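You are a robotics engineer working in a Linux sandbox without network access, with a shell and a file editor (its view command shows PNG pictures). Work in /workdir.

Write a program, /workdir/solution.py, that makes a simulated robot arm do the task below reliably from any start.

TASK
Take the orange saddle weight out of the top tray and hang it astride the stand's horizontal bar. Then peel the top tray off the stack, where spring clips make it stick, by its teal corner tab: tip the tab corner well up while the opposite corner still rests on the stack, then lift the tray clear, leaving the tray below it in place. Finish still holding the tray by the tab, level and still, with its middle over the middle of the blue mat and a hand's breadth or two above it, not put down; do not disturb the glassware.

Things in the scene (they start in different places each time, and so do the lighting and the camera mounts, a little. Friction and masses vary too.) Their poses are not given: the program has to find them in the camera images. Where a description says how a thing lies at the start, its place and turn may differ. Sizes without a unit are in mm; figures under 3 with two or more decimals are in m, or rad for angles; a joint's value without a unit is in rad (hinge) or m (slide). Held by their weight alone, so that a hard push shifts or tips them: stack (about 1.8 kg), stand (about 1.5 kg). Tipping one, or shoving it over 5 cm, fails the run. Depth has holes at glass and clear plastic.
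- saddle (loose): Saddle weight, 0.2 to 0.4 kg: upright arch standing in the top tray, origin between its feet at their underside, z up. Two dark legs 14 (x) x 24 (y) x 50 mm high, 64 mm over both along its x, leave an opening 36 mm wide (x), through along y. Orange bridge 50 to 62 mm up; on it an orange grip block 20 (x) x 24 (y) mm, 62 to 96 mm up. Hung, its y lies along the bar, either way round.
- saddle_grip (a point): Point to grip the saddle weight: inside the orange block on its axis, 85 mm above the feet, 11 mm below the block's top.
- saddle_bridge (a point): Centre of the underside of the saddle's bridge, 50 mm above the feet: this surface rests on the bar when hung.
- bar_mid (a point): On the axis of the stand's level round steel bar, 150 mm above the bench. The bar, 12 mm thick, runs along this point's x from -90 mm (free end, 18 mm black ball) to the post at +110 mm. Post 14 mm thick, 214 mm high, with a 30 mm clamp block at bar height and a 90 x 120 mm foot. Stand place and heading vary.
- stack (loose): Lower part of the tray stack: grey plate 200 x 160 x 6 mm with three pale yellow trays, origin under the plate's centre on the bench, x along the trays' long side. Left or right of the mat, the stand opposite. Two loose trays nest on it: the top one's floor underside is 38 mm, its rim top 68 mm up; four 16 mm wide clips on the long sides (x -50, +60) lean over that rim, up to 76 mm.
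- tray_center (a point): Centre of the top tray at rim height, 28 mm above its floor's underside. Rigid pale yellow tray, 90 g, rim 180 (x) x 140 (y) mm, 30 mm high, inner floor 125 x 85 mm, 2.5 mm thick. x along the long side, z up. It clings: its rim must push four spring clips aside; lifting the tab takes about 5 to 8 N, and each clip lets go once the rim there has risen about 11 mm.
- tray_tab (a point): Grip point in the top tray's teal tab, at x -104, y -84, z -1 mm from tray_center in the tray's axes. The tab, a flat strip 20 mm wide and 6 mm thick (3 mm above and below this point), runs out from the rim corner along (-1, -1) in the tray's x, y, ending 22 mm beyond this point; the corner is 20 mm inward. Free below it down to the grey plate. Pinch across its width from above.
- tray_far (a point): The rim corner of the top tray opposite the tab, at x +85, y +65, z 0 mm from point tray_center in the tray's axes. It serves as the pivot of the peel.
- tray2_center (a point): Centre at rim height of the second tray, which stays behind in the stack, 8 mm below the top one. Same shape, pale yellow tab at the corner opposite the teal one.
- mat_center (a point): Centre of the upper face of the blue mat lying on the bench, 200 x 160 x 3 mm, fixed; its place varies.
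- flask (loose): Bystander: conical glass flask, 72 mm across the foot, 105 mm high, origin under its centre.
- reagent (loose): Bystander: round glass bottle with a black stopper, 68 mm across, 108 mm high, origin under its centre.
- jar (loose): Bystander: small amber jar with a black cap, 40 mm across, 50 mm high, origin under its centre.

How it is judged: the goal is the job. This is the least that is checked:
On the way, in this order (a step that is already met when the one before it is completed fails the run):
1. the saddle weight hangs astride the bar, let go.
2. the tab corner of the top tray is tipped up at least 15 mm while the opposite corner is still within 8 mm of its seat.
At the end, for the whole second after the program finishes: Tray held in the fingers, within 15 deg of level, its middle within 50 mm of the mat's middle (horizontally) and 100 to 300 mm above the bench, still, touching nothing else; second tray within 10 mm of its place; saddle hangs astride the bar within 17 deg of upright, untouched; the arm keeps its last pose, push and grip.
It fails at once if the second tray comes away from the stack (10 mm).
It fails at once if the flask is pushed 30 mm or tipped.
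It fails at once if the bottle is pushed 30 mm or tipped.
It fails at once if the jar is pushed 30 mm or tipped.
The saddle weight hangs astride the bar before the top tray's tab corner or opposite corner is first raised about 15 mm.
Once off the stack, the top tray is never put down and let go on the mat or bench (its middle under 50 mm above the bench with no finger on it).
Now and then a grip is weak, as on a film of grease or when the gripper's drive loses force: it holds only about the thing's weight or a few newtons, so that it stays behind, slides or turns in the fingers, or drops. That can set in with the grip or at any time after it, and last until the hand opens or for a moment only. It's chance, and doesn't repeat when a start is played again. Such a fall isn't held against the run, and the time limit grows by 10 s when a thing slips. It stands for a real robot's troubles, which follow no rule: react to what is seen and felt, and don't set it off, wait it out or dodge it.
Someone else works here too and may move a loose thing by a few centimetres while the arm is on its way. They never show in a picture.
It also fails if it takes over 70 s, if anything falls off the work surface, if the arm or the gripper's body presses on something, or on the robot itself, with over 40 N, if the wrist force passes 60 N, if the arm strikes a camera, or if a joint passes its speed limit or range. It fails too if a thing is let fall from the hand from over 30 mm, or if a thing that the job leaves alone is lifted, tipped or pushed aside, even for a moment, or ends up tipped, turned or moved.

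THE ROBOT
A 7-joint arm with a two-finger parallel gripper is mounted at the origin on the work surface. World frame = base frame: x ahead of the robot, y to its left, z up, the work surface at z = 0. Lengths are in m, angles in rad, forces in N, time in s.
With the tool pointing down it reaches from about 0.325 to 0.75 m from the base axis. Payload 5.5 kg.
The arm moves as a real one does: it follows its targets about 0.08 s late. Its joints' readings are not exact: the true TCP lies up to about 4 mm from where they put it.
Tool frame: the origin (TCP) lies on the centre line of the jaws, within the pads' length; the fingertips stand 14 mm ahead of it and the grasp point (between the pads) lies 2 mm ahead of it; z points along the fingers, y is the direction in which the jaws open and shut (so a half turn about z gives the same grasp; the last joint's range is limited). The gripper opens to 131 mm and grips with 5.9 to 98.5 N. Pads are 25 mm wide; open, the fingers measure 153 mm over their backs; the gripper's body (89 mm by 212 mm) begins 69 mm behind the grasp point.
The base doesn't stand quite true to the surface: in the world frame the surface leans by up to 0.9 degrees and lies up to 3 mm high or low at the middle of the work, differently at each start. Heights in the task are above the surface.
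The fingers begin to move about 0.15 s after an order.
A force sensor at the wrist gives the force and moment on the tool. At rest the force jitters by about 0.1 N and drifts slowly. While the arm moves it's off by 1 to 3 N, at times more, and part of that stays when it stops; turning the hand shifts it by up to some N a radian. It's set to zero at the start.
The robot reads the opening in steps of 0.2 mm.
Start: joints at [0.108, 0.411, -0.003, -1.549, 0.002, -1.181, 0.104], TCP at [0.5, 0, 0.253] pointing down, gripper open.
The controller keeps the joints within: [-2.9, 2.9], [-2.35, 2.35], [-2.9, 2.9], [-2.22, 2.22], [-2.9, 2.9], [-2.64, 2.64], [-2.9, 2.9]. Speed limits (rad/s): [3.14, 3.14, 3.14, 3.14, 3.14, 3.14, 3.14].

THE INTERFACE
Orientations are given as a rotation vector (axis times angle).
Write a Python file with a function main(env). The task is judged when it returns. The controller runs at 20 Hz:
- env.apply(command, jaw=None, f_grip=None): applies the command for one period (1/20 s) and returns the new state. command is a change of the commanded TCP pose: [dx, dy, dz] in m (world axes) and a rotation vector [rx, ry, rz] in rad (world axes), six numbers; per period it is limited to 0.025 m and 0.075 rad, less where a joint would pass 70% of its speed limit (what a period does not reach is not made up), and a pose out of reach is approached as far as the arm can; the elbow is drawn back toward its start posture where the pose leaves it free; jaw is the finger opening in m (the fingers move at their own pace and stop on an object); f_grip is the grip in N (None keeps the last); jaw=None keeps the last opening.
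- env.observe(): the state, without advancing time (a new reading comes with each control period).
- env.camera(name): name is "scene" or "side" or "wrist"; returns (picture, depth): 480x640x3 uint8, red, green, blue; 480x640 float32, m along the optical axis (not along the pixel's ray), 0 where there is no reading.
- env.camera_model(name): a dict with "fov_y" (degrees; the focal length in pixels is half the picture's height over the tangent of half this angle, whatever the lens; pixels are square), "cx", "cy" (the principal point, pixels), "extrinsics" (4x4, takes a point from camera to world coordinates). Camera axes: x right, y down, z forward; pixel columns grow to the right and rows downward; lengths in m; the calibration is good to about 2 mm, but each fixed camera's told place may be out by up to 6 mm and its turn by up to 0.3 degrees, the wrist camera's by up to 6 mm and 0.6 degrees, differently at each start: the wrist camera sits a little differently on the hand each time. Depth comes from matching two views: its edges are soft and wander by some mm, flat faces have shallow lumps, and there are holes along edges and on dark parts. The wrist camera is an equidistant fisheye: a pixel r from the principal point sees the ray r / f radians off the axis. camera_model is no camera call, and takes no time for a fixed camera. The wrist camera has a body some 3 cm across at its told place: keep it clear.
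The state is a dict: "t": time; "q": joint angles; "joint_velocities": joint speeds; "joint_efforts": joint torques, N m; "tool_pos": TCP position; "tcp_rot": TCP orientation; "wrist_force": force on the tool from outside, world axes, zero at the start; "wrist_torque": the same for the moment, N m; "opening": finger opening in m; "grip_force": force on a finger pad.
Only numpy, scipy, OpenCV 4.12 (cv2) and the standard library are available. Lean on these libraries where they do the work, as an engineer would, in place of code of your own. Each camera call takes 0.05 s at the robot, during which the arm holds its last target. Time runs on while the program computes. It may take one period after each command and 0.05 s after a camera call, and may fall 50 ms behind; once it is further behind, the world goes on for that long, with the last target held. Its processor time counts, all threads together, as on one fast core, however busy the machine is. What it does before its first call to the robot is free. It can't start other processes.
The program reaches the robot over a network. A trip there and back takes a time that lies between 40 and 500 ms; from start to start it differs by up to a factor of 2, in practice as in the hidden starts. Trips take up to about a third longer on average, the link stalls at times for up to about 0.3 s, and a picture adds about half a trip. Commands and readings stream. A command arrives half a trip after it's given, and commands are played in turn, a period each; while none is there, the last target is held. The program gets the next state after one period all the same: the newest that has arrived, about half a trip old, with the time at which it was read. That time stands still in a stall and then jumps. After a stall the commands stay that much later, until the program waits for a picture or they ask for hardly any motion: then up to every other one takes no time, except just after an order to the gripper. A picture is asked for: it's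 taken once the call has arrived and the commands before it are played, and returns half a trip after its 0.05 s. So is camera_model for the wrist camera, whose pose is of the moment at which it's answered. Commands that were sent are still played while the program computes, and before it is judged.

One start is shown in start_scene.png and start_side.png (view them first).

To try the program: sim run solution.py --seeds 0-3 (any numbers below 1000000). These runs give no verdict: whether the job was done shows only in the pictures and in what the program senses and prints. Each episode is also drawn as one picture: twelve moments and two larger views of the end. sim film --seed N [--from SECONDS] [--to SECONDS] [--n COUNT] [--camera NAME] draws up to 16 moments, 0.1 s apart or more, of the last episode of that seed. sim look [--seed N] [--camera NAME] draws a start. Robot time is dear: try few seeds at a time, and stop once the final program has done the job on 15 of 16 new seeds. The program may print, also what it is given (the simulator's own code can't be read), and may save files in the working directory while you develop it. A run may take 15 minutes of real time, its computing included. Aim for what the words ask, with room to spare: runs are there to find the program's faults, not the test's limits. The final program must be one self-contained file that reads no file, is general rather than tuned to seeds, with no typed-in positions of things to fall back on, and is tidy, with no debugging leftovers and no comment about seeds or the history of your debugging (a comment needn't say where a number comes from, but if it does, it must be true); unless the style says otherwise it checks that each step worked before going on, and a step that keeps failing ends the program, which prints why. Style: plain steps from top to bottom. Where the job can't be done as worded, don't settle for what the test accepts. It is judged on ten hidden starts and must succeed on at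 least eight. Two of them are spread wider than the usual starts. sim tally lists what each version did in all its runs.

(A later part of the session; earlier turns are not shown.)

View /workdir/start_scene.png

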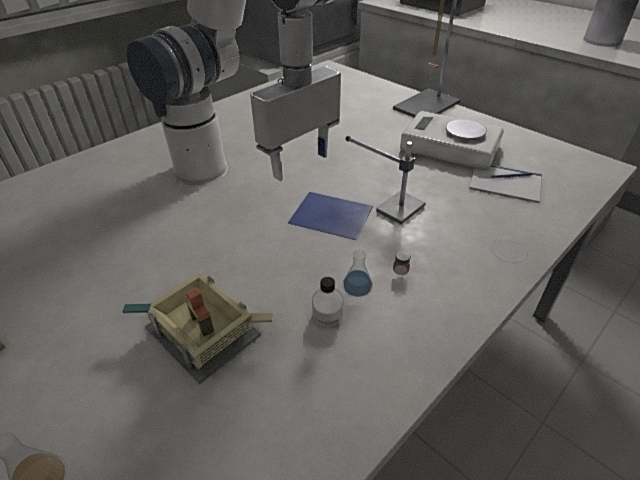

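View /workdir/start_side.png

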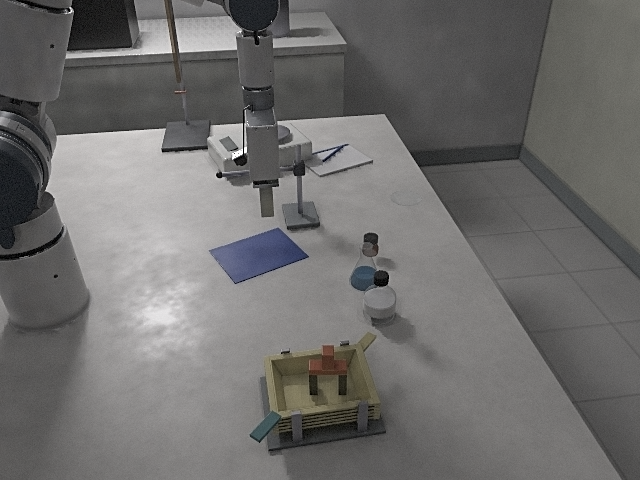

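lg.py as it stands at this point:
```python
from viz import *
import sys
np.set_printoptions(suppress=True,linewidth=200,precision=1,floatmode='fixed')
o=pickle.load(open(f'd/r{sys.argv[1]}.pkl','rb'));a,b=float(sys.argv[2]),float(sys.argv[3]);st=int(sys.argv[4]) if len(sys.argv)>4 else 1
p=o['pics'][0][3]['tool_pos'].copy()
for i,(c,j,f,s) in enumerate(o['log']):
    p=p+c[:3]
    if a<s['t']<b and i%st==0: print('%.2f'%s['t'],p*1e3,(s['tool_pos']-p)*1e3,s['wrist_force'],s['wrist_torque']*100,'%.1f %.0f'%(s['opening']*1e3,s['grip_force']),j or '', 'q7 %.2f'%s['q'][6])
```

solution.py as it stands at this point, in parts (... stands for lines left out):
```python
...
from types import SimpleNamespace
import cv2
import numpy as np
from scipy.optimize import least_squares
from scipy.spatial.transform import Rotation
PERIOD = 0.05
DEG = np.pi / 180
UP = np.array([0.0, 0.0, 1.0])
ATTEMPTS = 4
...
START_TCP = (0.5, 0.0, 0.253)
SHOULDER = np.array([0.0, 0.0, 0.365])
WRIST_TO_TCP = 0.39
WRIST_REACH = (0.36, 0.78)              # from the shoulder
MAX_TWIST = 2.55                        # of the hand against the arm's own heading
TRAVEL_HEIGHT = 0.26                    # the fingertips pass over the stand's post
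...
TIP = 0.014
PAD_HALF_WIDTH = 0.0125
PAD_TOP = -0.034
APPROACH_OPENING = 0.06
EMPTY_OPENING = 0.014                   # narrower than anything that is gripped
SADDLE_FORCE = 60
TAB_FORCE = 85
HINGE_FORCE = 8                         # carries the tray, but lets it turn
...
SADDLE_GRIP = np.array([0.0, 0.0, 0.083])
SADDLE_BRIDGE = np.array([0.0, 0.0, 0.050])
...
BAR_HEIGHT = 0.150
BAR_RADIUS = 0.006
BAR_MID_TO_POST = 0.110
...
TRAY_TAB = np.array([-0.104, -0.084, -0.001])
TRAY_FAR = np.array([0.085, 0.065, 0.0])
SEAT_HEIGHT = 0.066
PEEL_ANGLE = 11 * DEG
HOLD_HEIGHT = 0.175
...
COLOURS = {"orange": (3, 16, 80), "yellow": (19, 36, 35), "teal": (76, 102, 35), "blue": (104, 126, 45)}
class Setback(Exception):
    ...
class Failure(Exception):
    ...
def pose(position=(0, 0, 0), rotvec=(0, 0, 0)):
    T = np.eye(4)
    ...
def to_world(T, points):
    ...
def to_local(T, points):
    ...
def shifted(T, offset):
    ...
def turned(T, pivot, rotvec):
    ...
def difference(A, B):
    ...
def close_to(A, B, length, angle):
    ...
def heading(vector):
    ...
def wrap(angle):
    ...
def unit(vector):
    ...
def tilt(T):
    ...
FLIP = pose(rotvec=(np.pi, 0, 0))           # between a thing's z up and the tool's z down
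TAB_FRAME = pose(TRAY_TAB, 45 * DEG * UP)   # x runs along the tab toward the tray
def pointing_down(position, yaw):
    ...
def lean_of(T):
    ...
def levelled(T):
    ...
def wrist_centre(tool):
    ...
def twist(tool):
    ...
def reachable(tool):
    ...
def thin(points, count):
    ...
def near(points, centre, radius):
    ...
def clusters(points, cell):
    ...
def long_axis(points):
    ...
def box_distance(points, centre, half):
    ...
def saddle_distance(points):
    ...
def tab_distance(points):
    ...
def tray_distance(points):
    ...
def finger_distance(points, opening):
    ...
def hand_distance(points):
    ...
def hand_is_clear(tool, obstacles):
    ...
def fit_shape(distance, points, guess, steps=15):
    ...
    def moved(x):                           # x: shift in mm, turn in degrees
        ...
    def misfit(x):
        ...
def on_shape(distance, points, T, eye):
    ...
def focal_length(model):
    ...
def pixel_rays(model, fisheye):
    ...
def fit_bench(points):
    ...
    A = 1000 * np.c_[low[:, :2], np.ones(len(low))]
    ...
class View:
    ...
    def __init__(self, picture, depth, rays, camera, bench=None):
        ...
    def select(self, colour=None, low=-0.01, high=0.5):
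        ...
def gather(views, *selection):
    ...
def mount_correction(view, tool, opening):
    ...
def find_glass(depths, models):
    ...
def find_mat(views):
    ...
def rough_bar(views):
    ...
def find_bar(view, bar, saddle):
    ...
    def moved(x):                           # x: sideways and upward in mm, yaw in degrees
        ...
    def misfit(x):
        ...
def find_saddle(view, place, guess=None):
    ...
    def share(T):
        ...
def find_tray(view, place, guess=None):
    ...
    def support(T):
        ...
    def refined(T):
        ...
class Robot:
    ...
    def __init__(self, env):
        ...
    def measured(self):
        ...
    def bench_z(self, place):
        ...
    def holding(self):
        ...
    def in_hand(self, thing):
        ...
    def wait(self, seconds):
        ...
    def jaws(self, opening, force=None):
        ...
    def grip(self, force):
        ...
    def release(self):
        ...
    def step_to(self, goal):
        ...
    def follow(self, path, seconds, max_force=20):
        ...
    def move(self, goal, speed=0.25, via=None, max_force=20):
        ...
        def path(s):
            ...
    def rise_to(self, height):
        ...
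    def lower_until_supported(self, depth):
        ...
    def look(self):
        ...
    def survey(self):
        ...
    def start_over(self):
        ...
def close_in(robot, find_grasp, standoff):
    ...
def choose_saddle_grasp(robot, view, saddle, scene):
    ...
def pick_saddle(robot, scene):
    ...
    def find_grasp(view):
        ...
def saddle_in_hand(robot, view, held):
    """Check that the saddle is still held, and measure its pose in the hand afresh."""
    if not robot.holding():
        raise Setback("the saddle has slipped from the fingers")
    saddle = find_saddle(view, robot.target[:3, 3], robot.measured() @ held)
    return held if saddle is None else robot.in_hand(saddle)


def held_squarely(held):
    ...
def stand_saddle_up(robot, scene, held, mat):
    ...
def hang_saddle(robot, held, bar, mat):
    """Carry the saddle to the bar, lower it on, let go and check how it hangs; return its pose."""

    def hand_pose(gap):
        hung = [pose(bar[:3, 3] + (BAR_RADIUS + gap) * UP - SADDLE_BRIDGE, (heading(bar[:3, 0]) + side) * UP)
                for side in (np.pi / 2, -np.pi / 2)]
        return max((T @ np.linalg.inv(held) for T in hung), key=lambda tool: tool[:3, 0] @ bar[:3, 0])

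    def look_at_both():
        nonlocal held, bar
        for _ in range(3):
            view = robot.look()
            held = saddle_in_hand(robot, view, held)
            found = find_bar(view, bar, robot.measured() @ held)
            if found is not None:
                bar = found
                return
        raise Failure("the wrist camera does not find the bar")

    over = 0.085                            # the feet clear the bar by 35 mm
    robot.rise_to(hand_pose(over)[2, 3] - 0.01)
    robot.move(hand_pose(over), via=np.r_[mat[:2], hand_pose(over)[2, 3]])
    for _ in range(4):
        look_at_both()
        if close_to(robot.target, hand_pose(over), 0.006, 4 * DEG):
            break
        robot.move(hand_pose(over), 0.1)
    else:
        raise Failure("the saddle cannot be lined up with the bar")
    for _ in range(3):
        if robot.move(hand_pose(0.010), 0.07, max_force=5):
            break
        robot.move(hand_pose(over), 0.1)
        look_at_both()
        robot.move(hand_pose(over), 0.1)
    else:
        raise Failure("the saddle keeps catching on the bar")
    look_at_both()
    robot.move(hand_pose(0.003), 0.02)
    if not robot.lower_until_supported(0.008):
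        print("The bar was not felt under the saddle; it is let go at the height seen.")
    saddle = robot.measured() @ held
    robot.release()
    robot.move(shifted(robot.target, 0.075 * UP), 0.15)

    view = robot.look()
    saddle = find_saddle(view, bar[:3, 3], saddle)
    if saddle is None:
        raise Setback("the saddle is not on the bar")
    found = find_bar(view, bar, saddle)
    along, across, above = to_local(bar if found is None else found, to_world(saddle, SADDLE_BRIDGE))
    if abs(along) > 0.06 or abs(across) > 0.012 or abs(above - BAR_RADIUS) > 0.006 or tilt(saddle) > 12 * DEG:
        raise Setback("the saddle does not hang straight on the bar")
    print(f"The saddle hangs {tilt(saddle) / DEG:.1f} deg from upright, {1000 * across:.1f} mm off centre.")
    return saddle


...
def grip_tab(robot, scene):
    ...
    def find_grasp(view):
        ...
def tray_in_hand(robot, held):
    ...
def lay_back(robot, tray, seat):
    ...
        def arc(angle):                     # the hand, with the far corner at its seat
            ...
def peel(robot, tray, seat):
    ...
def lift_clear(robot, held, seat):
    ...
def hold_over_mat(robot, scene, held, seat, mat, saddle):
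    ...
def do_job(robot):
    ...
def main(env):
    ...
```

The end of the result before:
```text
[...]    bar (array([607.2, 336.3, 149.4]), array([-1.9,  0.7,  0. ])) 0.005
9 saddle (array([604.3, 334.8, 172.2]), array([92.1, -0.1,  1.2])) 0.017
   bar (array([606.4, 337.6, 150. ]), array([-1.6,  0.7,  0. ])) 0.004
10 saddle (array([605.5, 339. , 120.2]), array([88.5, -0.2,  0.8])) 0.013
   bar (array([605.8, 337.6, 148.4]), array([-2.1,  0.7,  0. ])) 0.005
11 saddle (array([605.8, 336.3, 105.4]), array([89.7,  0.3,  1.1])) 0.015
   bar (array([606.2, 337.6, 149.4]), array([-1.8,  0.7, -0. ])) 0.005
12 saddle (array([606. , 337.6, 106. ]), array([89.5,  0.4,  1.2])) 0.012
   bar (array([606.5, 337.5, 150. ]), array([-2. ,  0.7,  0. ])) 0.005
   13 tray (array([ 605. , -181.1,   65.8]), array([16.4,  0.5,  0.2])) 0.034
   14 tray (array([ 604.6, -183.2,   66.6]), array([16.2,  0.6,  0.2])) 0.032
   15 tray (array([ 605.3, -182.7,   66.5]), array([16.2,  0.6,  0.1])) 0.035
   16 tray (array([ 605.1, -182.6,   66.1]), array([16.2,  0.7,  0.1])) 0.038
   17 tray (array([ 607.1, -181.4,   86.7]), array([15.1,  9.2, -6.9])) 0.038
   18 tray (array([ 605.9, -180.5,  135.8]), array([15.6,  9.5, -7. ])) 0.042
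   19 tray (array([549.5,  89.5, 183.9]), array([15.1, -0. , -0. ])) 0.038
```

```bash
cd /workdir; python3 - <<'E'
s=open('solution.py').read()
s=s.replace('''    return held if saddle is None else robot.in_hand(saddle)
''','''    if saddle is None:
        return held
    held = robot.in_hand(saddle)
    grip = to_world(held, SADDLE_GRIP)
    across = held[:3, np.argmax(np.abs(held[1, :2]))]      # the pads square and centre the block along this axis
    square = Rotation.align_vectors((0, np.sign(across[1]), 0), across)[0].as_rotvec()
    return shifted(turned(held, grip, square), (0, -grip[1], 0))
''')
open('solution.py','w').write(s)
E
cat solution.py wrap.py > dev.py; sim run dev.py --seeds 2-5
```

```text
seed 2: ran (31.32 s, 0.18 s of it while the program computed)
  peaks (forces smoothed over 0.04 s; joint_speed as a share of its limit): {'wrist_N': 10.66, 'joint_speed': 0.32}; upsets: ['stand was moved 19 mm at 12.0 s']
  printed:
        mount_correction (array([ 5.3, -1.9,  1.4]), array([-0.3,  0. ,  0. ]))
    look#1 t=0.7 [497.   1. 250.] err [-3.3  0.8 -2.8  0.9  6.8  0.8] F [ 0.1 -0.  -0. ] op 131.1 g 0 q7 0.10
        rough_bar (array([ 606.2, -333.4,  147.7]), array([-13.7,   0. ,   0. ]))
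    look#4 t=3.0 [576. 110. 260.] err [ 0.1 -0.  -0.3 -1.1 -0.7  1.2] F [-0.   0.1 -0.2] op 60.0 g 0 q7 -0.76
        find_saddle (array([587.6, 144.1,  41.3]), array([154. ,   0.1,  -0.9]))
    look#5 t=4.4 [586. 142. 166.] err [-0.9 -1.  -0.6 -2.3  1.  -0.3] F [0.1 0.3 0.1] op 60.0 g 0 q7 -0.69
        find_saddle (array([588.9, 143.4,  41.5]), array([154.3,   0.1,  -0.6]))
    look#6 t=5.8 [587. 142. 123.] err [-1.6 -0.4 -1.4 -0.9  2.7  0.3] F [-0.1  0.1  0.1] op 60.0 g 0 q7 -0.71
        find_saddle (array([587.8, 142.5,  41.1]), array([153.6,  -0.2,  -0.7]))
    look#7 t=7.4 [589. 143. 150.] err [ 0.4  0.2  0.4  0.5 -1.6  0. ] F [ 0.   0.2 -2.7] op 19.8 g 60 q7 -0.73
        find_saddle (array([589.9, 142.3,  67.7]), array([153.9,   0.1,  -0.8]))
    look#8 t=11.1 [ 607. -333.  269.] err [-0.   0.3 -2.2  1.4  2.  -0.1] F [-0.2 -0.3 -3.4] op 19.8 g 60 q7 -0.15
        find_saddle (array([ 606. , -332.8,  186.5]), array([75.7, -0.2,  0.2]))
        find_bar (array([ 604.7, -332.8,  146.1]), array([-12.2,  -0.2,   0. ]))
    look#9 t=12.7 [ 605. -333.  191.] err [-0.9 -0.1 -3.2  1.5  3.7  0.1] F [-0.1 -0.3 -3.2] op 19.8 g 60 q7 -0.15
        find_saddle (array([ 603.6, -331.8,  108.8]), array([77.5,  0.1,  0.3]))
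        find_bar (array([ 620.5, -341.4,  145.7]), array([-12.2,  -0.2,   0. ]))
    look#10 t=16.7 [ 622. -342.  260.] err [ 0.7 -0.5  0.1 -0.5 -2.3 -0.8] F [-0.  -0.3  0.1] op 60.0 g 0 q7 -0.11
        find_saddle (array([ 621.6, -340.6,  102.9]), array([77.5, -0.4, -0.2]))
        find_bar (array([ 621.8, -342. ,  147. ]), array([-12.1,  -0.2,   0. ]))
    The saddle hangs 0.5 deg from upright, 1.0 mm off centre.
    look#11 t=19.4 [465.  91. 260.] err [-0.5 -0.3 -0.4 -0.4  0.3 -0.6] F [ 0.1  0.2 -0.1] op 60.0 g 0 q7 -0.20
        find_tray (array([581.2, 146.5,  67.3]), array([-13.6,  -0.3,   0.7]))
    look#12 t=21.0 [459.  89.  99.] err [-1.2 -0.3 -0.8 -0.4  1.1 -0.1] F [0.2 0.  0.1] op 60.0 g 0 q7 -0.23
        find_tray (array([581.1, 146.2,  67.2]), array([-13.4,  -0.2,   0.7]))
    look#13 t=22.2 [459.  88.  64.] err [-1.2 -0.3 -1.  -0.4  1.3 -0.1] F [0.1 0.  0.2] op 60.0 g 0 q7 -0.26
        find_tray (array([581.7, 146.6,  67.6]), array([-13.4,  -0.2,   0.8]))
    look#14 t=25.4 [464.  90. 114.] err [-0.3 -0.2 -0.6 -0.4  0.6 -0.7] F [-2.1 -2.7  0.1] op 19.0 g 85 q7 -0.21
        find_tray (array([582.9, 146.5,  89.9]), array([-14.1,   9. ,  -6.7]))
    The tab is 50 mm up, the far corner 0.3 mm.
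    look#15 t=26.9 [465.  90. 154.] err [ 0.1 -0.1 -0.4 -0.2 -0.2  0.7] F [-0.2 -0.3 -0.9] op 19.0 g 85 q7 -0.21
        find_tray (array([582.9, 147.1, 128.9]), array([-13.7,   9.4,  -7. ]))
    look#16 t=27.9 [463.  90. 174.] err [ 0.6  0.4  0.3  0.8 -1.4  0.3] F [-0.1 -0.  -0.7] op 19.0 g 85 q7 -0.27
        find_tray (array([583.6, 147.6, 176.3]), array([-13.2,  -0.1,   0.1]))
    look#17 t=29.9 [ 363. -141.  171.] err [-0.3 -0.3 -0.4 -0.2 -0.1 -0.9] F [-0.2 -0.1 -1.1] op 19.0 g 85 q7 -0.87
        find_tray (array([483.2, -82.9, 172.7]), array([-13. ,  -0. ,  -0.1]))
    The tray is held 0.1 deg from level, 175 mm above the bench and 1 mm from the mat's middle.
    Done.
    saved 3
seed 3: ran (32.45 s, 0.24 s of it while the program computed)
  peaks (forces smoothed over 0.04 s; joint_speed as a share of its limit): {'wrist_N': 5.21, 'joint_speed': 0.51}; upsets: ['stand was moved 25 mm at 10.4 s']
  printed:
        mount_correction (array([ 0.7, -1. ,  5. ]), array([-0.1,  0. ,  0. ]))
    look#1 t=0.7 [497.   1. 250.] err [-3.3  0.7 -2.8  1.   6.7  0.7] F [-0.1 -0.1 -0.1] op 131.1 g 0 q7 0.10
        rough_bar (array([440.3, 214.8, 141.3]), array([-13.2,   0. ,   0. ]))
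    look#4 t=3.1 [ 562. -184.  258.] err [-0.1  0.4 -1.8  1.   2.8  0.4] F [-0.4 -0.4 -0.3] op 60.0 g 0 q7 0.92
        find_saddle (array([ 574.8, -214.4,   37.7]), array([-163.4,    1.4,   -0.8]))
    look#5 t=4.5 [ 573. -216.  160.] err [-0.5  0.3 -2.4  0.9  2.9  0.4] F [-0.2 -0.4  0.1] op 60.0 g 0 q7 1.00
        find_saddle (array([ 574.7, -215. ,   38.1]), array([-161. ,    1.5,   -0.4]))
    look#6 t=5.9 [ 572. -216.  118.] err [-0.8  0.2 -2.7  1.   3.4  0.9] F [-0.1 -0.3 -0.2] op 60.0 g 0 q7 0.98
        find_saddle (array([ 573.8, -214.9,   36.9]), array([-160.7,    1.4,   -0.3]))
    look#7 t=6.6 [ 572. -216.  119.] err [-0.   0.  -0.6  0.1  0.1  1.2] F [ 0.  -0.2  0. ] op 60.0 g 0 q7 0.98
        find_saddle (array([ 573.6, -215.1,   37.3]), array([-160.4,    1.5,   -0.4]))
    look#8 t=8.2 [ 573. -216.  145.] err [ 0.9 -0.2  0.1 -0.5 -1.8  0. ] F [ 0.2 -0.7 -3.5] op 19.8 g 60 q7 1.00
        find_saddle (array([ 572.9, -215.7,   63. ]), array([-160.8,    0.9,   -0.5]))
    look#9 t=11.5 [441. 214. 264.] err [ 0.4 -0.4 -0.2 -0.8 -1.2 -0.4] F [-0.1 -0.1 -3.7] op 19.8 g 60 q7 0.87
        find_saddle (array([441.6, 216.7, 182.1]), array([-103.1,    0.7,    0.3]))
        find_bar (array([424.4, 234.8, 146.5]), array([-8.8, -0.7, -0. ]))
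    look#10 t=12.5 [425. 235. 271.] err [ 0.4 -0.   1.8  2.1 -4.1 -0.5] F [-0.2 -0.2 -3.4] op 19.8 g 60 q7 0.83
        find_saddle (array([425.6, 237.1, 189.3]), array([-98.8,   0.7,   0.3]))
        find_bar (array([424.7, 235.9, 147.2]), array([-8.9, -0.7,  0. ]))
    look#11 t=14.1 [424. 235. 194.] err [-0.8 -0.5 -1.1 -0.8  1.1 -0. ] F [-0.1  0.1 -3.5] op 19.8 g 60 q7 0.81
        find_saddle (array([424.3, 237.5, 112.1]), array([-98.9,   0.6,   0.1]))
        find_bar (array([425.3, 235.8, 146.8]), array([-9.3, -0.7, -0. ]))
    look#12 t=17.9 [425. 236. 259.] err [-0.4  0.2 -0.8  0.4  0.9 -0. ] F [ 0.1 -0.  -0.2] op 60.0 g 0 q7 0.78
        find_saddle (array([426.4, 234.9, 102.5]), array([-98.2,  -1.7,   0.7]))
        find_bar (array([424.6, 236.1, 146.6]), array([-9. , -0.7,  0. ]))
    The saddle hangs 1.8 deg from upright, 0.5 mm off centre.
    look#13 t=20.7 [ 490. -292.  260.] err [ 0.5  0.5  0.  -0.3 -0.9  1.5] F [-0.2 -0.1 -0.2] op 60.0 g 0 q7 -1.28
        find_tray (array([ 583.5, -206.8,   63.2]), array([ 3.4, -0.8,  0.4]))
    look#14 t=22.4 [ 484. -297.   94.] err [-0.1  0.3 -1.1  0.5  1.2  0.8] F [-0.3  0.1  0.1] op 60.0 g 0 q7 -1.29
        find_tray (array([ 584.1, -207.3,   63.2]), array([ 3.4, -0.8,  0.5]))
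    look#15 t=23.6 [ 485. -298.   59.] err [-0.4 -0.3 -0.8  0.4  0.5 -1. ] F [-0.   0.  -0.2] op 60.0 g 0 q7 -1.29
        find_tray (array([ 584.4, -207.5,   63.3]), array([ 3.6, -0.8,  0.4]))
    look#16 t=26.7 [ 488. -296.  111.] err [-0.2 -1.1 -0.  -2.8  0.4 -0.6] F [ 0.7 -1.8 -0.5] op 19.0 g 85 q7 -1.09
        find_tray (array([ 586.7, -207.1,   86.3]), array([ 2.6,  8.6, -7.4]))
    The tab is 51 mm up, the far corner 0.3 mm.
    look#17 t=28.2 [ 489. -294.  150.] err [ 0.3 -0.  -0.7  0.2  0.1  1.5] F [-0.1 -0.2 -1.1] op 19.0 g 85 q7 -1.10
        find_tray (array([ 586.4, -205.3,  125. ]), array([ 3.1,  8.9, -7.5]))
    look#18 t=29.2 [ 487. -297.  170.] err [ 0.3 -0.9  1.5 -2.1 -2.3 -0.4] F [-0.1 -0.1 -1. ] op 19.0 g 85 q7 -1.28
        find_tray (array([ 586.8, -206.1,  172.1]), array([ 3.7, -0.1, -0.1]))
    look#19 t=31.0 [ 418. -126.  169.] err [-1.1 -0.2 -0.5  0.3  0.5 -2.8] F [-0.2  0.  -1. ] op 19.0 g 85 q7 -1.05
        find_tray (array([517.2, -35.4, 171.2]), array([3.4, 0. , 0. ]))
    The tray is held 0.0 deg from level, 175 mm above the bench and 1 mm from the mat's middle.
    Done.
    saved 1
seed 4: ran (32.38 s, 0.18 s of it while the program computed)
  peaks (forces smoothed over 0.04 s; joint_speed as a share of its limit): {'wrist_N': 5.23, 'joint_speed': 0.31}
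  printed:
        mount_correction (array([-0.4, -1.1, -2.3]), array([0.5, 0. , 0. ]))
    look#1 t=0.8 [500.   1. 252.] err [ 0.   1.  -0.6  1.6  0.2  0.6] F [ 0.  -0.1 -0.1] op 131.1 g 0 q7 0.10
        rough_bar (array([ 501.1, -295.5,  157.4]), array([-9.5,  0. ,  0. ]))
    look#4 t=3.9 [615. 194. 260.] err [ 0.2  0.2 -0.2 -0.5 -0.9  0.8] F [ 0.7  0.1 -0. ] op 60.0 g 0 q7 -1.22
        find_saddle (array([605.2, 230.1,  43.1]), array([-178.6,   -0.5,    0.7]))
    look#5 t=5.5 [605. 231. 167.] err [-0.9 -0.5 -0.9 -0.9  1.6 -1.2] F [ 0.7 -0.1 -0.1] op 60.0 g 0 q7 -1.02
        find_saddle (array([604.4, 232. ,  43.1]), array([-177.5,   -0.6,    0.3]))
    look#6 t=6.8 [604. 232. 125.] err [-1.5 -0.5 -1.5 -1.3  2.7  0.6] F [ 0.7 -0.1 -0.2] op 60.0 g 0 q7 -1.05
        find_saddle (array([604.3, 231.6,  43. ]), array([-177.6,   -0.6,    0.2]))
    look#7 t=8.4 [605. 233. 151.] err [ 0.2  0.3  0.3  0.6 -1.3  0.2] F [ 0.9 -0.  -3. ] op 19.8 g 60 q7 -1.07
        find_saddle (array([606.3, 231.8,  69.3]), array([-177.4,   -0.1,    0.3]))
    look#8 t=12.1 [ 501. -295.  278.] err [-0.1  0.6 -2.3  2.2  3.7  0.5] F [ 0.1  0.  -3.2] op 19.8 g 60 q7 -0.32
        find_saddle (array([ 500.5, -293.7,  196.2]), array([80.9, -0.1,  0.3]))
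        find_bar (array([ 502.2, -288.1,  155.2]), array([-8.9,  0.5,  0. ]))
    look#9 t=12.9 [ 503. -288.  278.] err [ 0.2  0.5 -0.5 -0.   0.1  1.2] F [-0.  -0.1 -3.1] op 19.8 g 60 q7 -0.30
        find_saddle (array([ 502.2, -288.6,  195.8]), array([81.3, -0.1,  0.1]))
        find_bar (array([ 502.7, -288.2,  154.7]), array([-9. ,  0.5, -0. ]))
    look#10 t=14.5 [ 502. -288.  200.] err [-0.7  0.3 -3.2  2.1  4.2  0. ] F [ 0.   0.1 -3.6] op 19.8 g 60 q7 -0.28
        find_saddle (array([ 501.6, -288.7,  117.4]), array([80.9, -0.3,  0.1]))
        find_bar (array([ 502.4, -288.4,  154.1]), array([-8.7,  0.5,  0. ]))
    look#11 t=17.7 [ 503. -289.  269.] err [ 0.4 -0.1 -0.3 -0.3 -0.8  0. ] F [ 0.2  0.1 -0. ] op 60.0 g 0 q7 -0.25
        find_saddle (array([ 503. , -289.5,  110.8]), array([83.1,  0.4, -0. ]))
        find_bar (array([ 503. , -287.9,  155. ]), array([-9. ,  0.5,  0. ]))
    The saddle hangs 0.4 deg from upright, -1.2 mm off centre.
    look#12 t=20.3 [474. 185. 260.] err [ 0.3 -0.3 -0.4 -1.  -0.8 -0.2] F [ 0.3 -0.2  0.1] op 60.0 g 0 q7 0.02
        find_tray (array([589.1, 240.6,  68.6]), array([-13.9,   0.6,  -0.1]))
    look#13 t=21.9 [467. 183. 103.] err [-1.4 -0.7 -0.8 -1.   1.7 -0. ] F [0.1 0.  0. ] op 60.0 g 0 q7 -0.02
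        find_tray (array([590.3, 239.9,  68.1]), array([-13.9,   0.7,  -0. ]))
    look#14 t=23.1 [468. 183.  67.] err [-1.6 -0.7 -1.2 -1.   2.1 -0. ] F [ 0.1 -0.2 -0. ] op 60.0 g 0 q7 -0.04
        find_tray (array([590.6, 239.8,  68.1]), array([-13.9,   0.7,   0. ]))
    look#15 t=26.3 [473. 185. 112.] err [-0.1 -0.1 -0.6 -0.2  0.2 -0.4] F [ 0.1 -1.  -0.3] op 19.0 g 85 q7 -0.04
        find_tray (array([591.9, 239.6,  88.2]), array([-14.5,   8.1,  -7.4]))
    The tab is 44 mm up, the far corner 0.8 mm.
    look#16 t=27.8 [473. 185. 153.] err [-0.  -0.  -0.5 -0.   0.   0.1] F [ 0.2 -0.3 -0.7] op 19.0 g 85 q7 -0.04
        find_tray (array([591.8, 240. , 127.8]), array([-14.7,   8.2,  -7.6]))
    look#17 t=28.8 [472. 185. 179.] err [ 0.5  0.4  0.4  1.3 -1.3  0. ] F [ 0.2 -0.1 -1. ] op 19.0 g 85 q7 -0.09
        find_tray (array([592.4, 240.5, 179.8]), array([-13.8,  -0. ,   0.1]))
    look#18 t=31.0 [494. -85. 176.] err [-0.2  0.7 -0.8  0.5  0.5  1.8] F [ 0.1 -0.3 -1. ] op 19.0 g 85 q7 -0.65
        find_tray (array([614.4, -28.8, 177.3]), array([-13.7,   0. ,   0. ]))
    The tray is held 0.0 deg from level, 174 mm above the bench and 1 mm from the mat's middle.
    Done.
    saved 2
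seed 5: ran (37.81 s, 0.17 s of it while the program computed)
  peaks (forces smoothed over 0.04 s; joint_speed as a share of its limit): {'wrist_N': 4.37, 'joint_speed': 0.39}
  printed:
        mount_correction (array([-3.1, -2.5, -0.3]), array([-0.4,  0. ,  0. ]))
    look#1 t=0.9 [500.   1. 252.] err [ 0.   1.2 -0.7  1.7  0.2  0.9] F [ 0.2 -0.2 -0.1] op 131.1 g 0 q7 0.10
        rough_bar (array([632.5, 320.2, 155.2]), array([-18.3,   0. ,   0. ]))
    look#4 t=4.1 [ 487. -342.  259.] err [-0.4  0.3 -0.8  1.3  2.   0.2] F [ 0.4 -0.6  0. ] op 60.0 g 0 q7 1.10
        find_saddle (array([ 482.8, -370.8,   35.3]), array([177.4,   0.2,  -1. ]))
    look#5 t=5.6 [ 482. -372.  158.] err [-0.6  0.5 -2.7  2.1  3.1  1.1] F [ 0.8 -0.4 -0.2] op 60.0 g 0 q7 1.03
        find_saddle (array([ 481.7, -371.9,   34.8]), array([177.9,   0.4,  -0.6]))
    look#6 t=7.1 [ 480. -372.  115.] err [-0.9  0.6 -3.   2.4  3.4  0.1] F [ 0.5 -0.5 -0.3] op 60.0 g 0 q7 1.04
        find_saddle (array([ 483.6, -371.6,   34.4]), array([177.8,   0.3,  -1. ]))
    look#7 t=7.8 [ 483. -373.  117.] err [ 0.3 -0.2 -0.6 -0.5 -0.9  0.1] F [ 0.5 -0.5 -0.1] op 60.0 g 0 q7 1.06
        find_saddle (array([ 484.6, -372.2,   35.4]), array([177.8,   0.3,  -0.9]))
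    look#8 t=9.6 [ 484. -373.  142.] err [ 0.4 -0.3 -0.2 -0.3 -0.7 -0. ] F [ 0.5 -0.3 -2.7] op 19.8 g 60 q7 1.07
        find_saddle (array([ 484.3, -371.1,   59.5]), array([178.2,  -0.4,  -1.2]))
    look#9 t=14.0 [633. 320. 279.] err [ 0.1  0.1 -0.2 -0.3 -1.1  0.5] F [ 0.2 -0.  -2.4] op 19.8 g 60 q7 1.03
        find_saddle (array([632.2, 318.3, 196. ]), array([-108. ,   -0.4,    0.1]))
        find_bar (array([628.9, 317.4, 152.6]), array([-12.4,   0.1,  -0. ]))
    look#10 t=14.8 [629. 316. 275.] err [-0.4 -0.8 -1.7 -1.6  2.4 -0.5] F [ 0.  -0.2 -2.5] op 19.8 g 60 q7 0.92
        find_saddle (array([628. , 315.2, 191.8]), array([-102.2,   -0.2,   -0.2]))
        find_bar (array([629.6, 318.6, 154.8]), array([-12.5,   0.1,   0. ]))
    look#11 t=16.5 [630. 318. 203.] err [-0.5 -0.2 -1.  -0.9  0.8  0.4] F [ 0.3 -0.3 -2.5] op 19.8 g 60 q7 0.91
        find_saddle (array([629.1, 319.3, 119.9]), array([-101.9,   -0.3,   -0.1]))
        find_bar (array([629.4, 317.2, 154.2]), array([-12.4,   0.1,   0. ]))
    look#12 t=20.5 [630. 317. 267.] err [-0.1  0.1 -0.7  0.   0.4 -0.2] F [ 0.2  0.  -0.1] op 60.0 g 0 q7 0.88
        find_saddle (array([629. , 315.9, 109.7]), array([-102.3,   -0.7,   -0.5]))
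        find_bar (array([629.4, 317.2, 153.5]), array([-12.5,   0.1,   0. ]))
    The saddle hangs 0.9 deg from upright, -0.7 mm off centre.
    look#13 t=24.5 [ 371. -444.  260.] err [ 0.3  0.3 -0.2 -0.3 -0.4  1.5] F [-0.1 -0.4 -0.2] op 60.0 g 0 q7 -1.36
        find_tray (array([ 482.8, -372.5,   60.3]), array([-6.7, -0.1,  0.9]))
    look#14 t=26.2 [ 369. -444.   92.] err [-0.2 -0.  -0.8  0.4  0.6  0.1] F [-0.1 -0.4  0.2] op 60.0 g 0 q7 -1.43
        find_tray (array([ 482.7, -372.3,   61. ]), array([-6.8, -0.1,  0.9]))
    look#15 t=27.5 [ 369. -443.   58.] err [-0.2  0.2 -0.8  0.4  0.5  0.2] F [-0.1 -0.4  0.1] op 60.0 g 0 q7 -1.43
        find_tray (array([ 483.2, -372.4,   61. ]), array([-6.8, -0.2,  0.7]))
    look#16 t=30.8 [ 373. -442.  108.] err [ 0.  -0.9  0.4 -2.5 -0.3 -0.6] F [ 0.3 -2.  -0.7] op 19.0 g 85 q7 -1.22
        find_tray (array([ 485.2, -372.5,   83.7]), array([-7.6,  9. , -6.9]))
    The tab is 50 mm up, the far corner 0.5 mm.
    look#17 t=32.4 [ 373. -441.  147.] err [ 0.2 -0.1 -0.6  0.1  0.   1.3] F [-0.  -0.5 -0.9] op 19.0 g 85 q7 -1.24
        find_tray (array([ 484.7, -371.1,  122.3]), array([-7.2,  9.4, -6.8]))
    look#18 t=33.5 [ 371. -443.  167.] err [ 0.1 -0.8  1.3 -2.5 -1.3 -0.2] F [-0.2 -0.5 -1. ] op 19.0 g 85 q7 -1.42
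        find_tray (array([ 484.7, -371.8,  168.9]), array([-6.9, -0.1, -0.1]))
    look#19 t=36.4 [407. -64. 172.] err [-0.6 -0.3 -0.1 -0.1 -0.9 -1.9] F [ 0.2 -0.3 -0.8] op 19.0 g 85 q7 -0.72
        find_tray (array([520.6,   7. , 173.6]), array([-7., -0., -0.]))
    The tray is held 0.0 deg from level, 175 mm above the bench and 1 mm from the mat's middle.
    Done.
    saved 4
seed 2 drawn, picture: /workdir/pics/film_7_2.png
seed 3 drawn, picture: /workdir/pics/film_7_3.png
seed 4 drawn, picture: /workdir/pics/film_7_4.png
seed 5 drawn, picture: /workdir/pics/film_7_5.png
4 run
```

```bash
cd /workdir; python3 lg.py 3 10.8 16 2; python3 - <<'E'
import pickle,numpy as np
for k in (1,2,3,4):
  o=pickle.load(open(f'd/r{k}.pkl','rb'));F=[(np.linalg.norm(l[3]['wrist_force']),l[3]['t']) for l in o['log']];print(k,max(F),np.max([np.linalg.norm(l[3]['wrist_torque']) for l in o['log']]))
E
python3 lg.py 1 9.6 11 2
```

View /workdir/pics/film_7_2.png

```text
11.12 [ 603.9 -332.8  267.7] [ 3.3 -0.7  1.7] [-0.2 -0.1 -2.9] [-2.8 -3.6 -0.1] 19.8 60  q7 -0.15
11.22 [ 603.8 -332.8  264.6] [ 3.2 -0.9  5.4] [ 0.3 -0.3 -2.6] [-4.5 -7.6  1.1] 19.8 60  q7 -0.14
11.31 [ 603.7 -332.7  258.7] [ 2.5 -0.6 10.2] [-0.6 -0.1 -2.3] [1.6 4.8 0.0] 19.8 60  q7 -0.14
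11.42 [ 603.6 -332.7  250.5] [ 3.3 -0.8 13.8] [ 0.4 -0.1 -2.4] [-0.6 -5.3  0.1] 19.8 60  q7 -0.14
11.52 [ 603.4 -332.6  240.6] [ 3.3 -0.8 16.3] [ 0.1 -0.3 -3.1] [-1.9 -3.1 -1.2] 19.8 60  q7 -0.14
11.62 [ 603.2 -332.5  229.8] [ 3.5 -0.7 17.8] [ 0.2 -0.0 -3.2] [-2.4 -1.7 -0.8] 19.8 60  q7 -0.14
11.72 [ 602.9 -332.4  219.0] [ 3.9 -0.3 18.2] [ 0.2  0.2 -3.0] [ 0.2 -2.4  0.3] 19.8 60  q7 -0.15
11.81 [ 602.7 -332.3  209.1] [ 4.5 -0.0 19.2] [ 0.2 -0.4 -2.7] [-1.7 -2.5  1.2] 19.8 60  q7 -0.15
11.91 [ 602.6 -332.3  200.8] [ 5.1  0.2 18.5] [ 0.1 -0.0 -3.1] [ 0.5 -2.2  0.0] 19.8 60  q7 -0.15
12.02 [ 602.5 -332.2  194.9] [ 5.3 -0.1 15.6] [ 0.1 -0.1 -2.8] [-1.2 -3.5 -0.6] 19.8 60  q7 -0.15
12.11 [ 602.4 -332.2  191.8] [ 4.2 -0.2 10.3] [-0.1 -0.0 -3.9] [-1.5 -1.7  0.2] 19.8 60  q7 -0.16
12.22 [ 602.4 -332.2  191.5] [ 3.2 -0.2  4.3] [ 0.5  0.0 -3.6] [ 4.0 -4.7 -0.6] 19.8 60  q7 -0.16
12.32 [ 602.4 -332.2  191.5] [ 1.7 -2.5  2.9] [-0.2 -0.4 -3.2] [-3.9  1.6 -0.4] 19.8 60  q7 -0.16
12.42 [ 602.4 -332.2  191.5] [ 1.7 -3.2  2.4] [-0.1 -0.6 -2.7] [-7.9 -0.3  0.9] 19.8 60  q7 -0.15
12.52 [ 602.4 -332.2  191.5] [ 2.5 -1.2  0.9] [ 0.3 -0.2 -3.4] [ 3.6 -4.5  1.0] 19.8 60  q7 -0.15
12.78 [ 602.8 -332.4  191.3] [ 2.1 -0.6 -0.2] [ 0.1 -0.3 -3.1] [-3.8 -3.5 -0.4] 19.8 60  q7 -0.15
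12.88 [ 603.9 -333.0  190.8] [ 1.5 -0.1  1.3] [-0.0  0.0 -2.8] [-2.2 -5.0 -0.4] 19.8 60  q7 -0.15
12.97 [ 605.7 -334.0  190.0] [0.6 0.6 2.4] [ 0.2 -0.4 -2.6] [-3.0 -4.9  0.0] 19.8 60  q7 -0.15
13.07 [ 607.9 -335.2  188.9] [-0.7  1.6  3.2] [-0.2  0.1 -4.3] [ 3.3  1.1 -0.6] 19.8 60  q7 -0.14
13.18 [ 610.3 -336.5  187.8] [0.5 0.6 8.0] [ 0.2 -0.4 -1.7] [-3.9 -6.8  1.2] 19.8 60  q7 -0.14
13.28 [ 612.8 -337.8  186.7] [0.3 0.6 7.2] [-0.0  0.3 -2.8] [-1.1 -0.6 -1.1] 19.8 60  q7 -0.14
13.38 [ 615.0 -339.1  185.7] [-0.0  1.2  4.7] [ 0.2 -0.1 -3.6] [ 1.2 -1.7  0.1] 19.8 60  q7 -0.14
13.47 [ 616.7 -340.0  184.8] [0.5 0.7 3.6] [ 0.2 -0.2 -3.2] [-1.4 -3.5 -0.6] 19.8 60  q7 -0.14
13.57 [ 617.9 -340.6  184.3] [1.4 0.2 3.1] [-0.1 -0.3 -3.3] [-1.4 -4.5 -0.3] 19.8 60  q7 -0.13
13.68 [ 618.2 -340.8  184.1] [ 2.5 -0.3  2.6] [ 0.3 -0.2 -3.2] [-0.6 -4.4  0.7] 19.8 60  q7 -0.13
13.78 [ 618.2 -340.8  184.1] [ 3.2 -0.7  2.1] [ 0.3 -0.1 -3.2] [-1.6 -3.9 -0.4] 19.8 60  q7 -0.13
13.88 [ 618.2 -340.8  184.1] [ 3.5 -0.9  2.2] [ 0.2 -0.2 -3.1] [-1.3 -5.6  0.7] 19.8 60  q7 -0.13
13.97 [ 618.2 -340.8  184.1] [ 3.8 -1.1  2.0] [ 0.1 -0.1 -3.3] [-0.4 -1.5  0.1] 19.8 60  q7 -0.13
14.07 [ 618.2 -340.8  184.1] [ 4.1 -1.3  2.0] [ 0.1 -0.2 -3.0] [-0.5 -2.8  0.6] 19.8 60  q7 -0.13
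14.18 [ 618.2 -340.8  184.1] [ 3.8 -1.3  1.5] [ 0.1 -0.2 -2.8] [-1.4 -0.9 -0.6] 19.8 60  q7 -0.13
14.27 [ 618.2 -340.8  184.1] [ 3.2 -0.9  0.5] [-0.3  0.2  0.8] [ 6.6  0.0 -0.4] 19.8 60  q7 -0.13
14.38 [ 618.2 -340.8  183.9] [ 3.1 -0.9  0.7] [ 1.1 -0.5 -0.6] [ -8.2 -25.5  -0.3] 19.8 60  q7 -0.13
14.47 [ 618.2 -340.8  183.5] [ 2.7 -0.6  1.3] [ 0.3 -0.2 -3.2] [-0.5 -8.2 -0.6] 19.8 60  q7 -0.12
14.57 [ 618.2 -340.8  183.1] [ 2.4 -0.4  2.0] [-0.0 -0.1 -3.1] [-1.3 -3.8  1.2] 19.8 60  q7 -0.12
14.68 [ 618.2 -340.8  182.7] [ 2.7 -0.5  2.5] [ 0.2 -0.0 -3.2] [-2.2 -4.9  1.1] 19.8 60  q7 -0.12
14.77 [ 618.2 -340.8  182.3] [ 2.9 -0.7  2.7] [ 0.1 -0.1 -3.1] [-0.7 -2.3  0.6] 19.8 60  q7 -0.12
14.88 [ 618.2 -340.8  181.9] [ 3.1 -0.7  2.8] [-0.0 -0.0 -2.5] [ 1.1 -0.2  0.6] 19.8 60  q7 -0.12
14.97 [ 618.2 -340.8  181.5] [ 3.2 -0.8  3.2] [-0.5  0.4 -0.1] [15.8 12.0 -1.0] 19.8 60  q7 -0.12
15.07 [ 618.2 -340.8  182.1] [ 3.2 -0.9  2.5] [-1.0  1.1  2.2] [29.1 25.5  0.2] 19.8 60 0.06 q7 -0.12
15.18 [ 618.2 -340.8  182.1] [ 3.3 -0.9  2.6] [-1.0  0.6  0.4] [12.1 21.3  0.1] 19.8 60  q7 -0.12
15.28 [ 618.2 -340.8  182.1] [ 3.4 -1.0  2.6] [-0.6 -0.1  0.0] [-1.5  4.2 -0.0] 20.7 0  q7 -0.12
15.37 [ 618.2 -340.8  182.1] [ 3.4 -1.0  2.4] [ 0.0 -0.0  0.1] [-2.6 -3.0 -0.7] 35.9 0  q7 -0.12
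15.47 [ 618.2 -340.8  182.1] [ 3.3 -0.9  2.3] [-0.0 -0.1  0.1] [-1.3 -1.4  0.4] 55.5 0  q7 -0.12
15.57 [ 618.2 -340.8  185.4] [ 3.3 -0.9 -0.9] [-0.1  0.0  0.1] [-1.6 -0.8 -1.0] 59.5 0  q7 -0.12
15.67 [ 618.2 -340.8  194.6] [ 3.5 -0.9 -9.9] [ 0.1  0.0 -0.1] [-1.5 -0.8  0.4] 60.0 0  q7 -0.12
15.78 [ 618.2 -340.8  208.1] [  1.8   0.5 -19.9] [-0.3  0.4 -1.4] [ 2.1  2.8 -0.7] 60.0 0  q7 -0.12
15.88 [ 618.2 -340.8  223.6] [  2.4  -0.0 -22.8] [-0.1 -0.0 -0.1] [-0.9 -2.2 -0.2] 60.0 0  q7 -0.12
15.97 [ 618.2 -340.8  238.4] [  3.1  -0.8 -21.5] [ 0.5 -0.5  0.0] [-2.0 -0.3 -0.3] 60.0 0  q7 -0.12
1 (np.float64(5.796349317543959), 8.4917) 0.8712317875735759
2 (np.float64(5.820888463879218), 7.3) 0.715503113285416
3 (np.float64(11.104160961859545), 9.9) 1.5338758450250423
4 (np.float64(5.056144077479006), 15.4917) 0.8418489053342466
9.69 [ 541.8 -125.3  255.6] [ 14.6 -44.5   1.7] [ 0.3 -1.9 -3.0] [-12.5  -4.1  -0.4] 19.8 60  q7 0.95
9.79 [532.7 -95.0 256.7] [ 16.5 -50.6   1.9] [-0.4 -0.6 -3.5] [-10.9  -0.3  -0.6] 19.8 60  q7 0.93
9.89 [522.5 -61.7 257.8] [ 18.4 -55.7   2.3] [ 0.7 -1.2 -3.7] [-8.4 -1.0 -0.2] 19.8 60  q7 0.90
9.98 [511.7 -26.2 258.7] [ 20.8 -62.1   2.7] [ 0.3 -1.5 -4.9] [-7.4 -0.6 -0.8] 19.8 60  q7 0.88
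10.09 [500.4  10.5 259.5] [ 21.1 -61.6   3.3] [ 0.4 -0.3 -3.9] [-4.8  0.3  0.5] 19.8 60  q7 0.87
10.19 [489.1  47.5 260.2] [ 21.7 -61.9   3.8] [ 0.1 -0.1 -3.6] [-2.8  1.5 -0.5] 19.8 60  q7 0.86
10.29 [478.0  83.4 260.7] [ 21.5 -60.0   4.1] [-0.0 -1.5 -2.7] [ 0.4  2.0 -0.1] 19.8 60  q7 0.85
10.39 [467.5 117.1 261.0] [ 20.4 -55.9   4.4] [-0.0  1.0 -3.8] [2.4 3.6 0.4] 19.8 60  q7 0.85
10.49 [458.1 147.4 261.3] [ 18.9 -50.7   4.7] [-1.4  0.1 -3.1] [ 5.2  3.8 -0.4] 19.8 60  q7 0.85
10.59 [450.1 173.2 261.4] [ 16.9 -43.9   4.9] [-0.4  0.0 -3.7] [ 8.5  5.2 -0.5] 19.8 60  q7 0.86
10.69 [443.8 193.5 261.4] [ 14.4 -35.5   5.1] [-0.5  0.6 -3.5] [ 8.6  6.7 -0.1] 19.8 60  q7 0.87
10.78 [439.4 207.5 261.4] [ 12.0 -27.3   5.0] [-0.4  1.5 -4.1] [16.2 -0.2  0.7] 19.8 60  q7 0.87
10.89 [437.2 214.6 261.4] [  7.4 -15.2   5.1] [-0.2  1.0 -4.0] [17.1  4.4  0.8] 19.8 60  q7 0.88
10.99 [436.9 215.5 261.4] [ 4.0 -5.0  5.7] [-0.2  0.1 -3.4] [5.2 9.2 0.3] 19.8 60  q7 0.88
```

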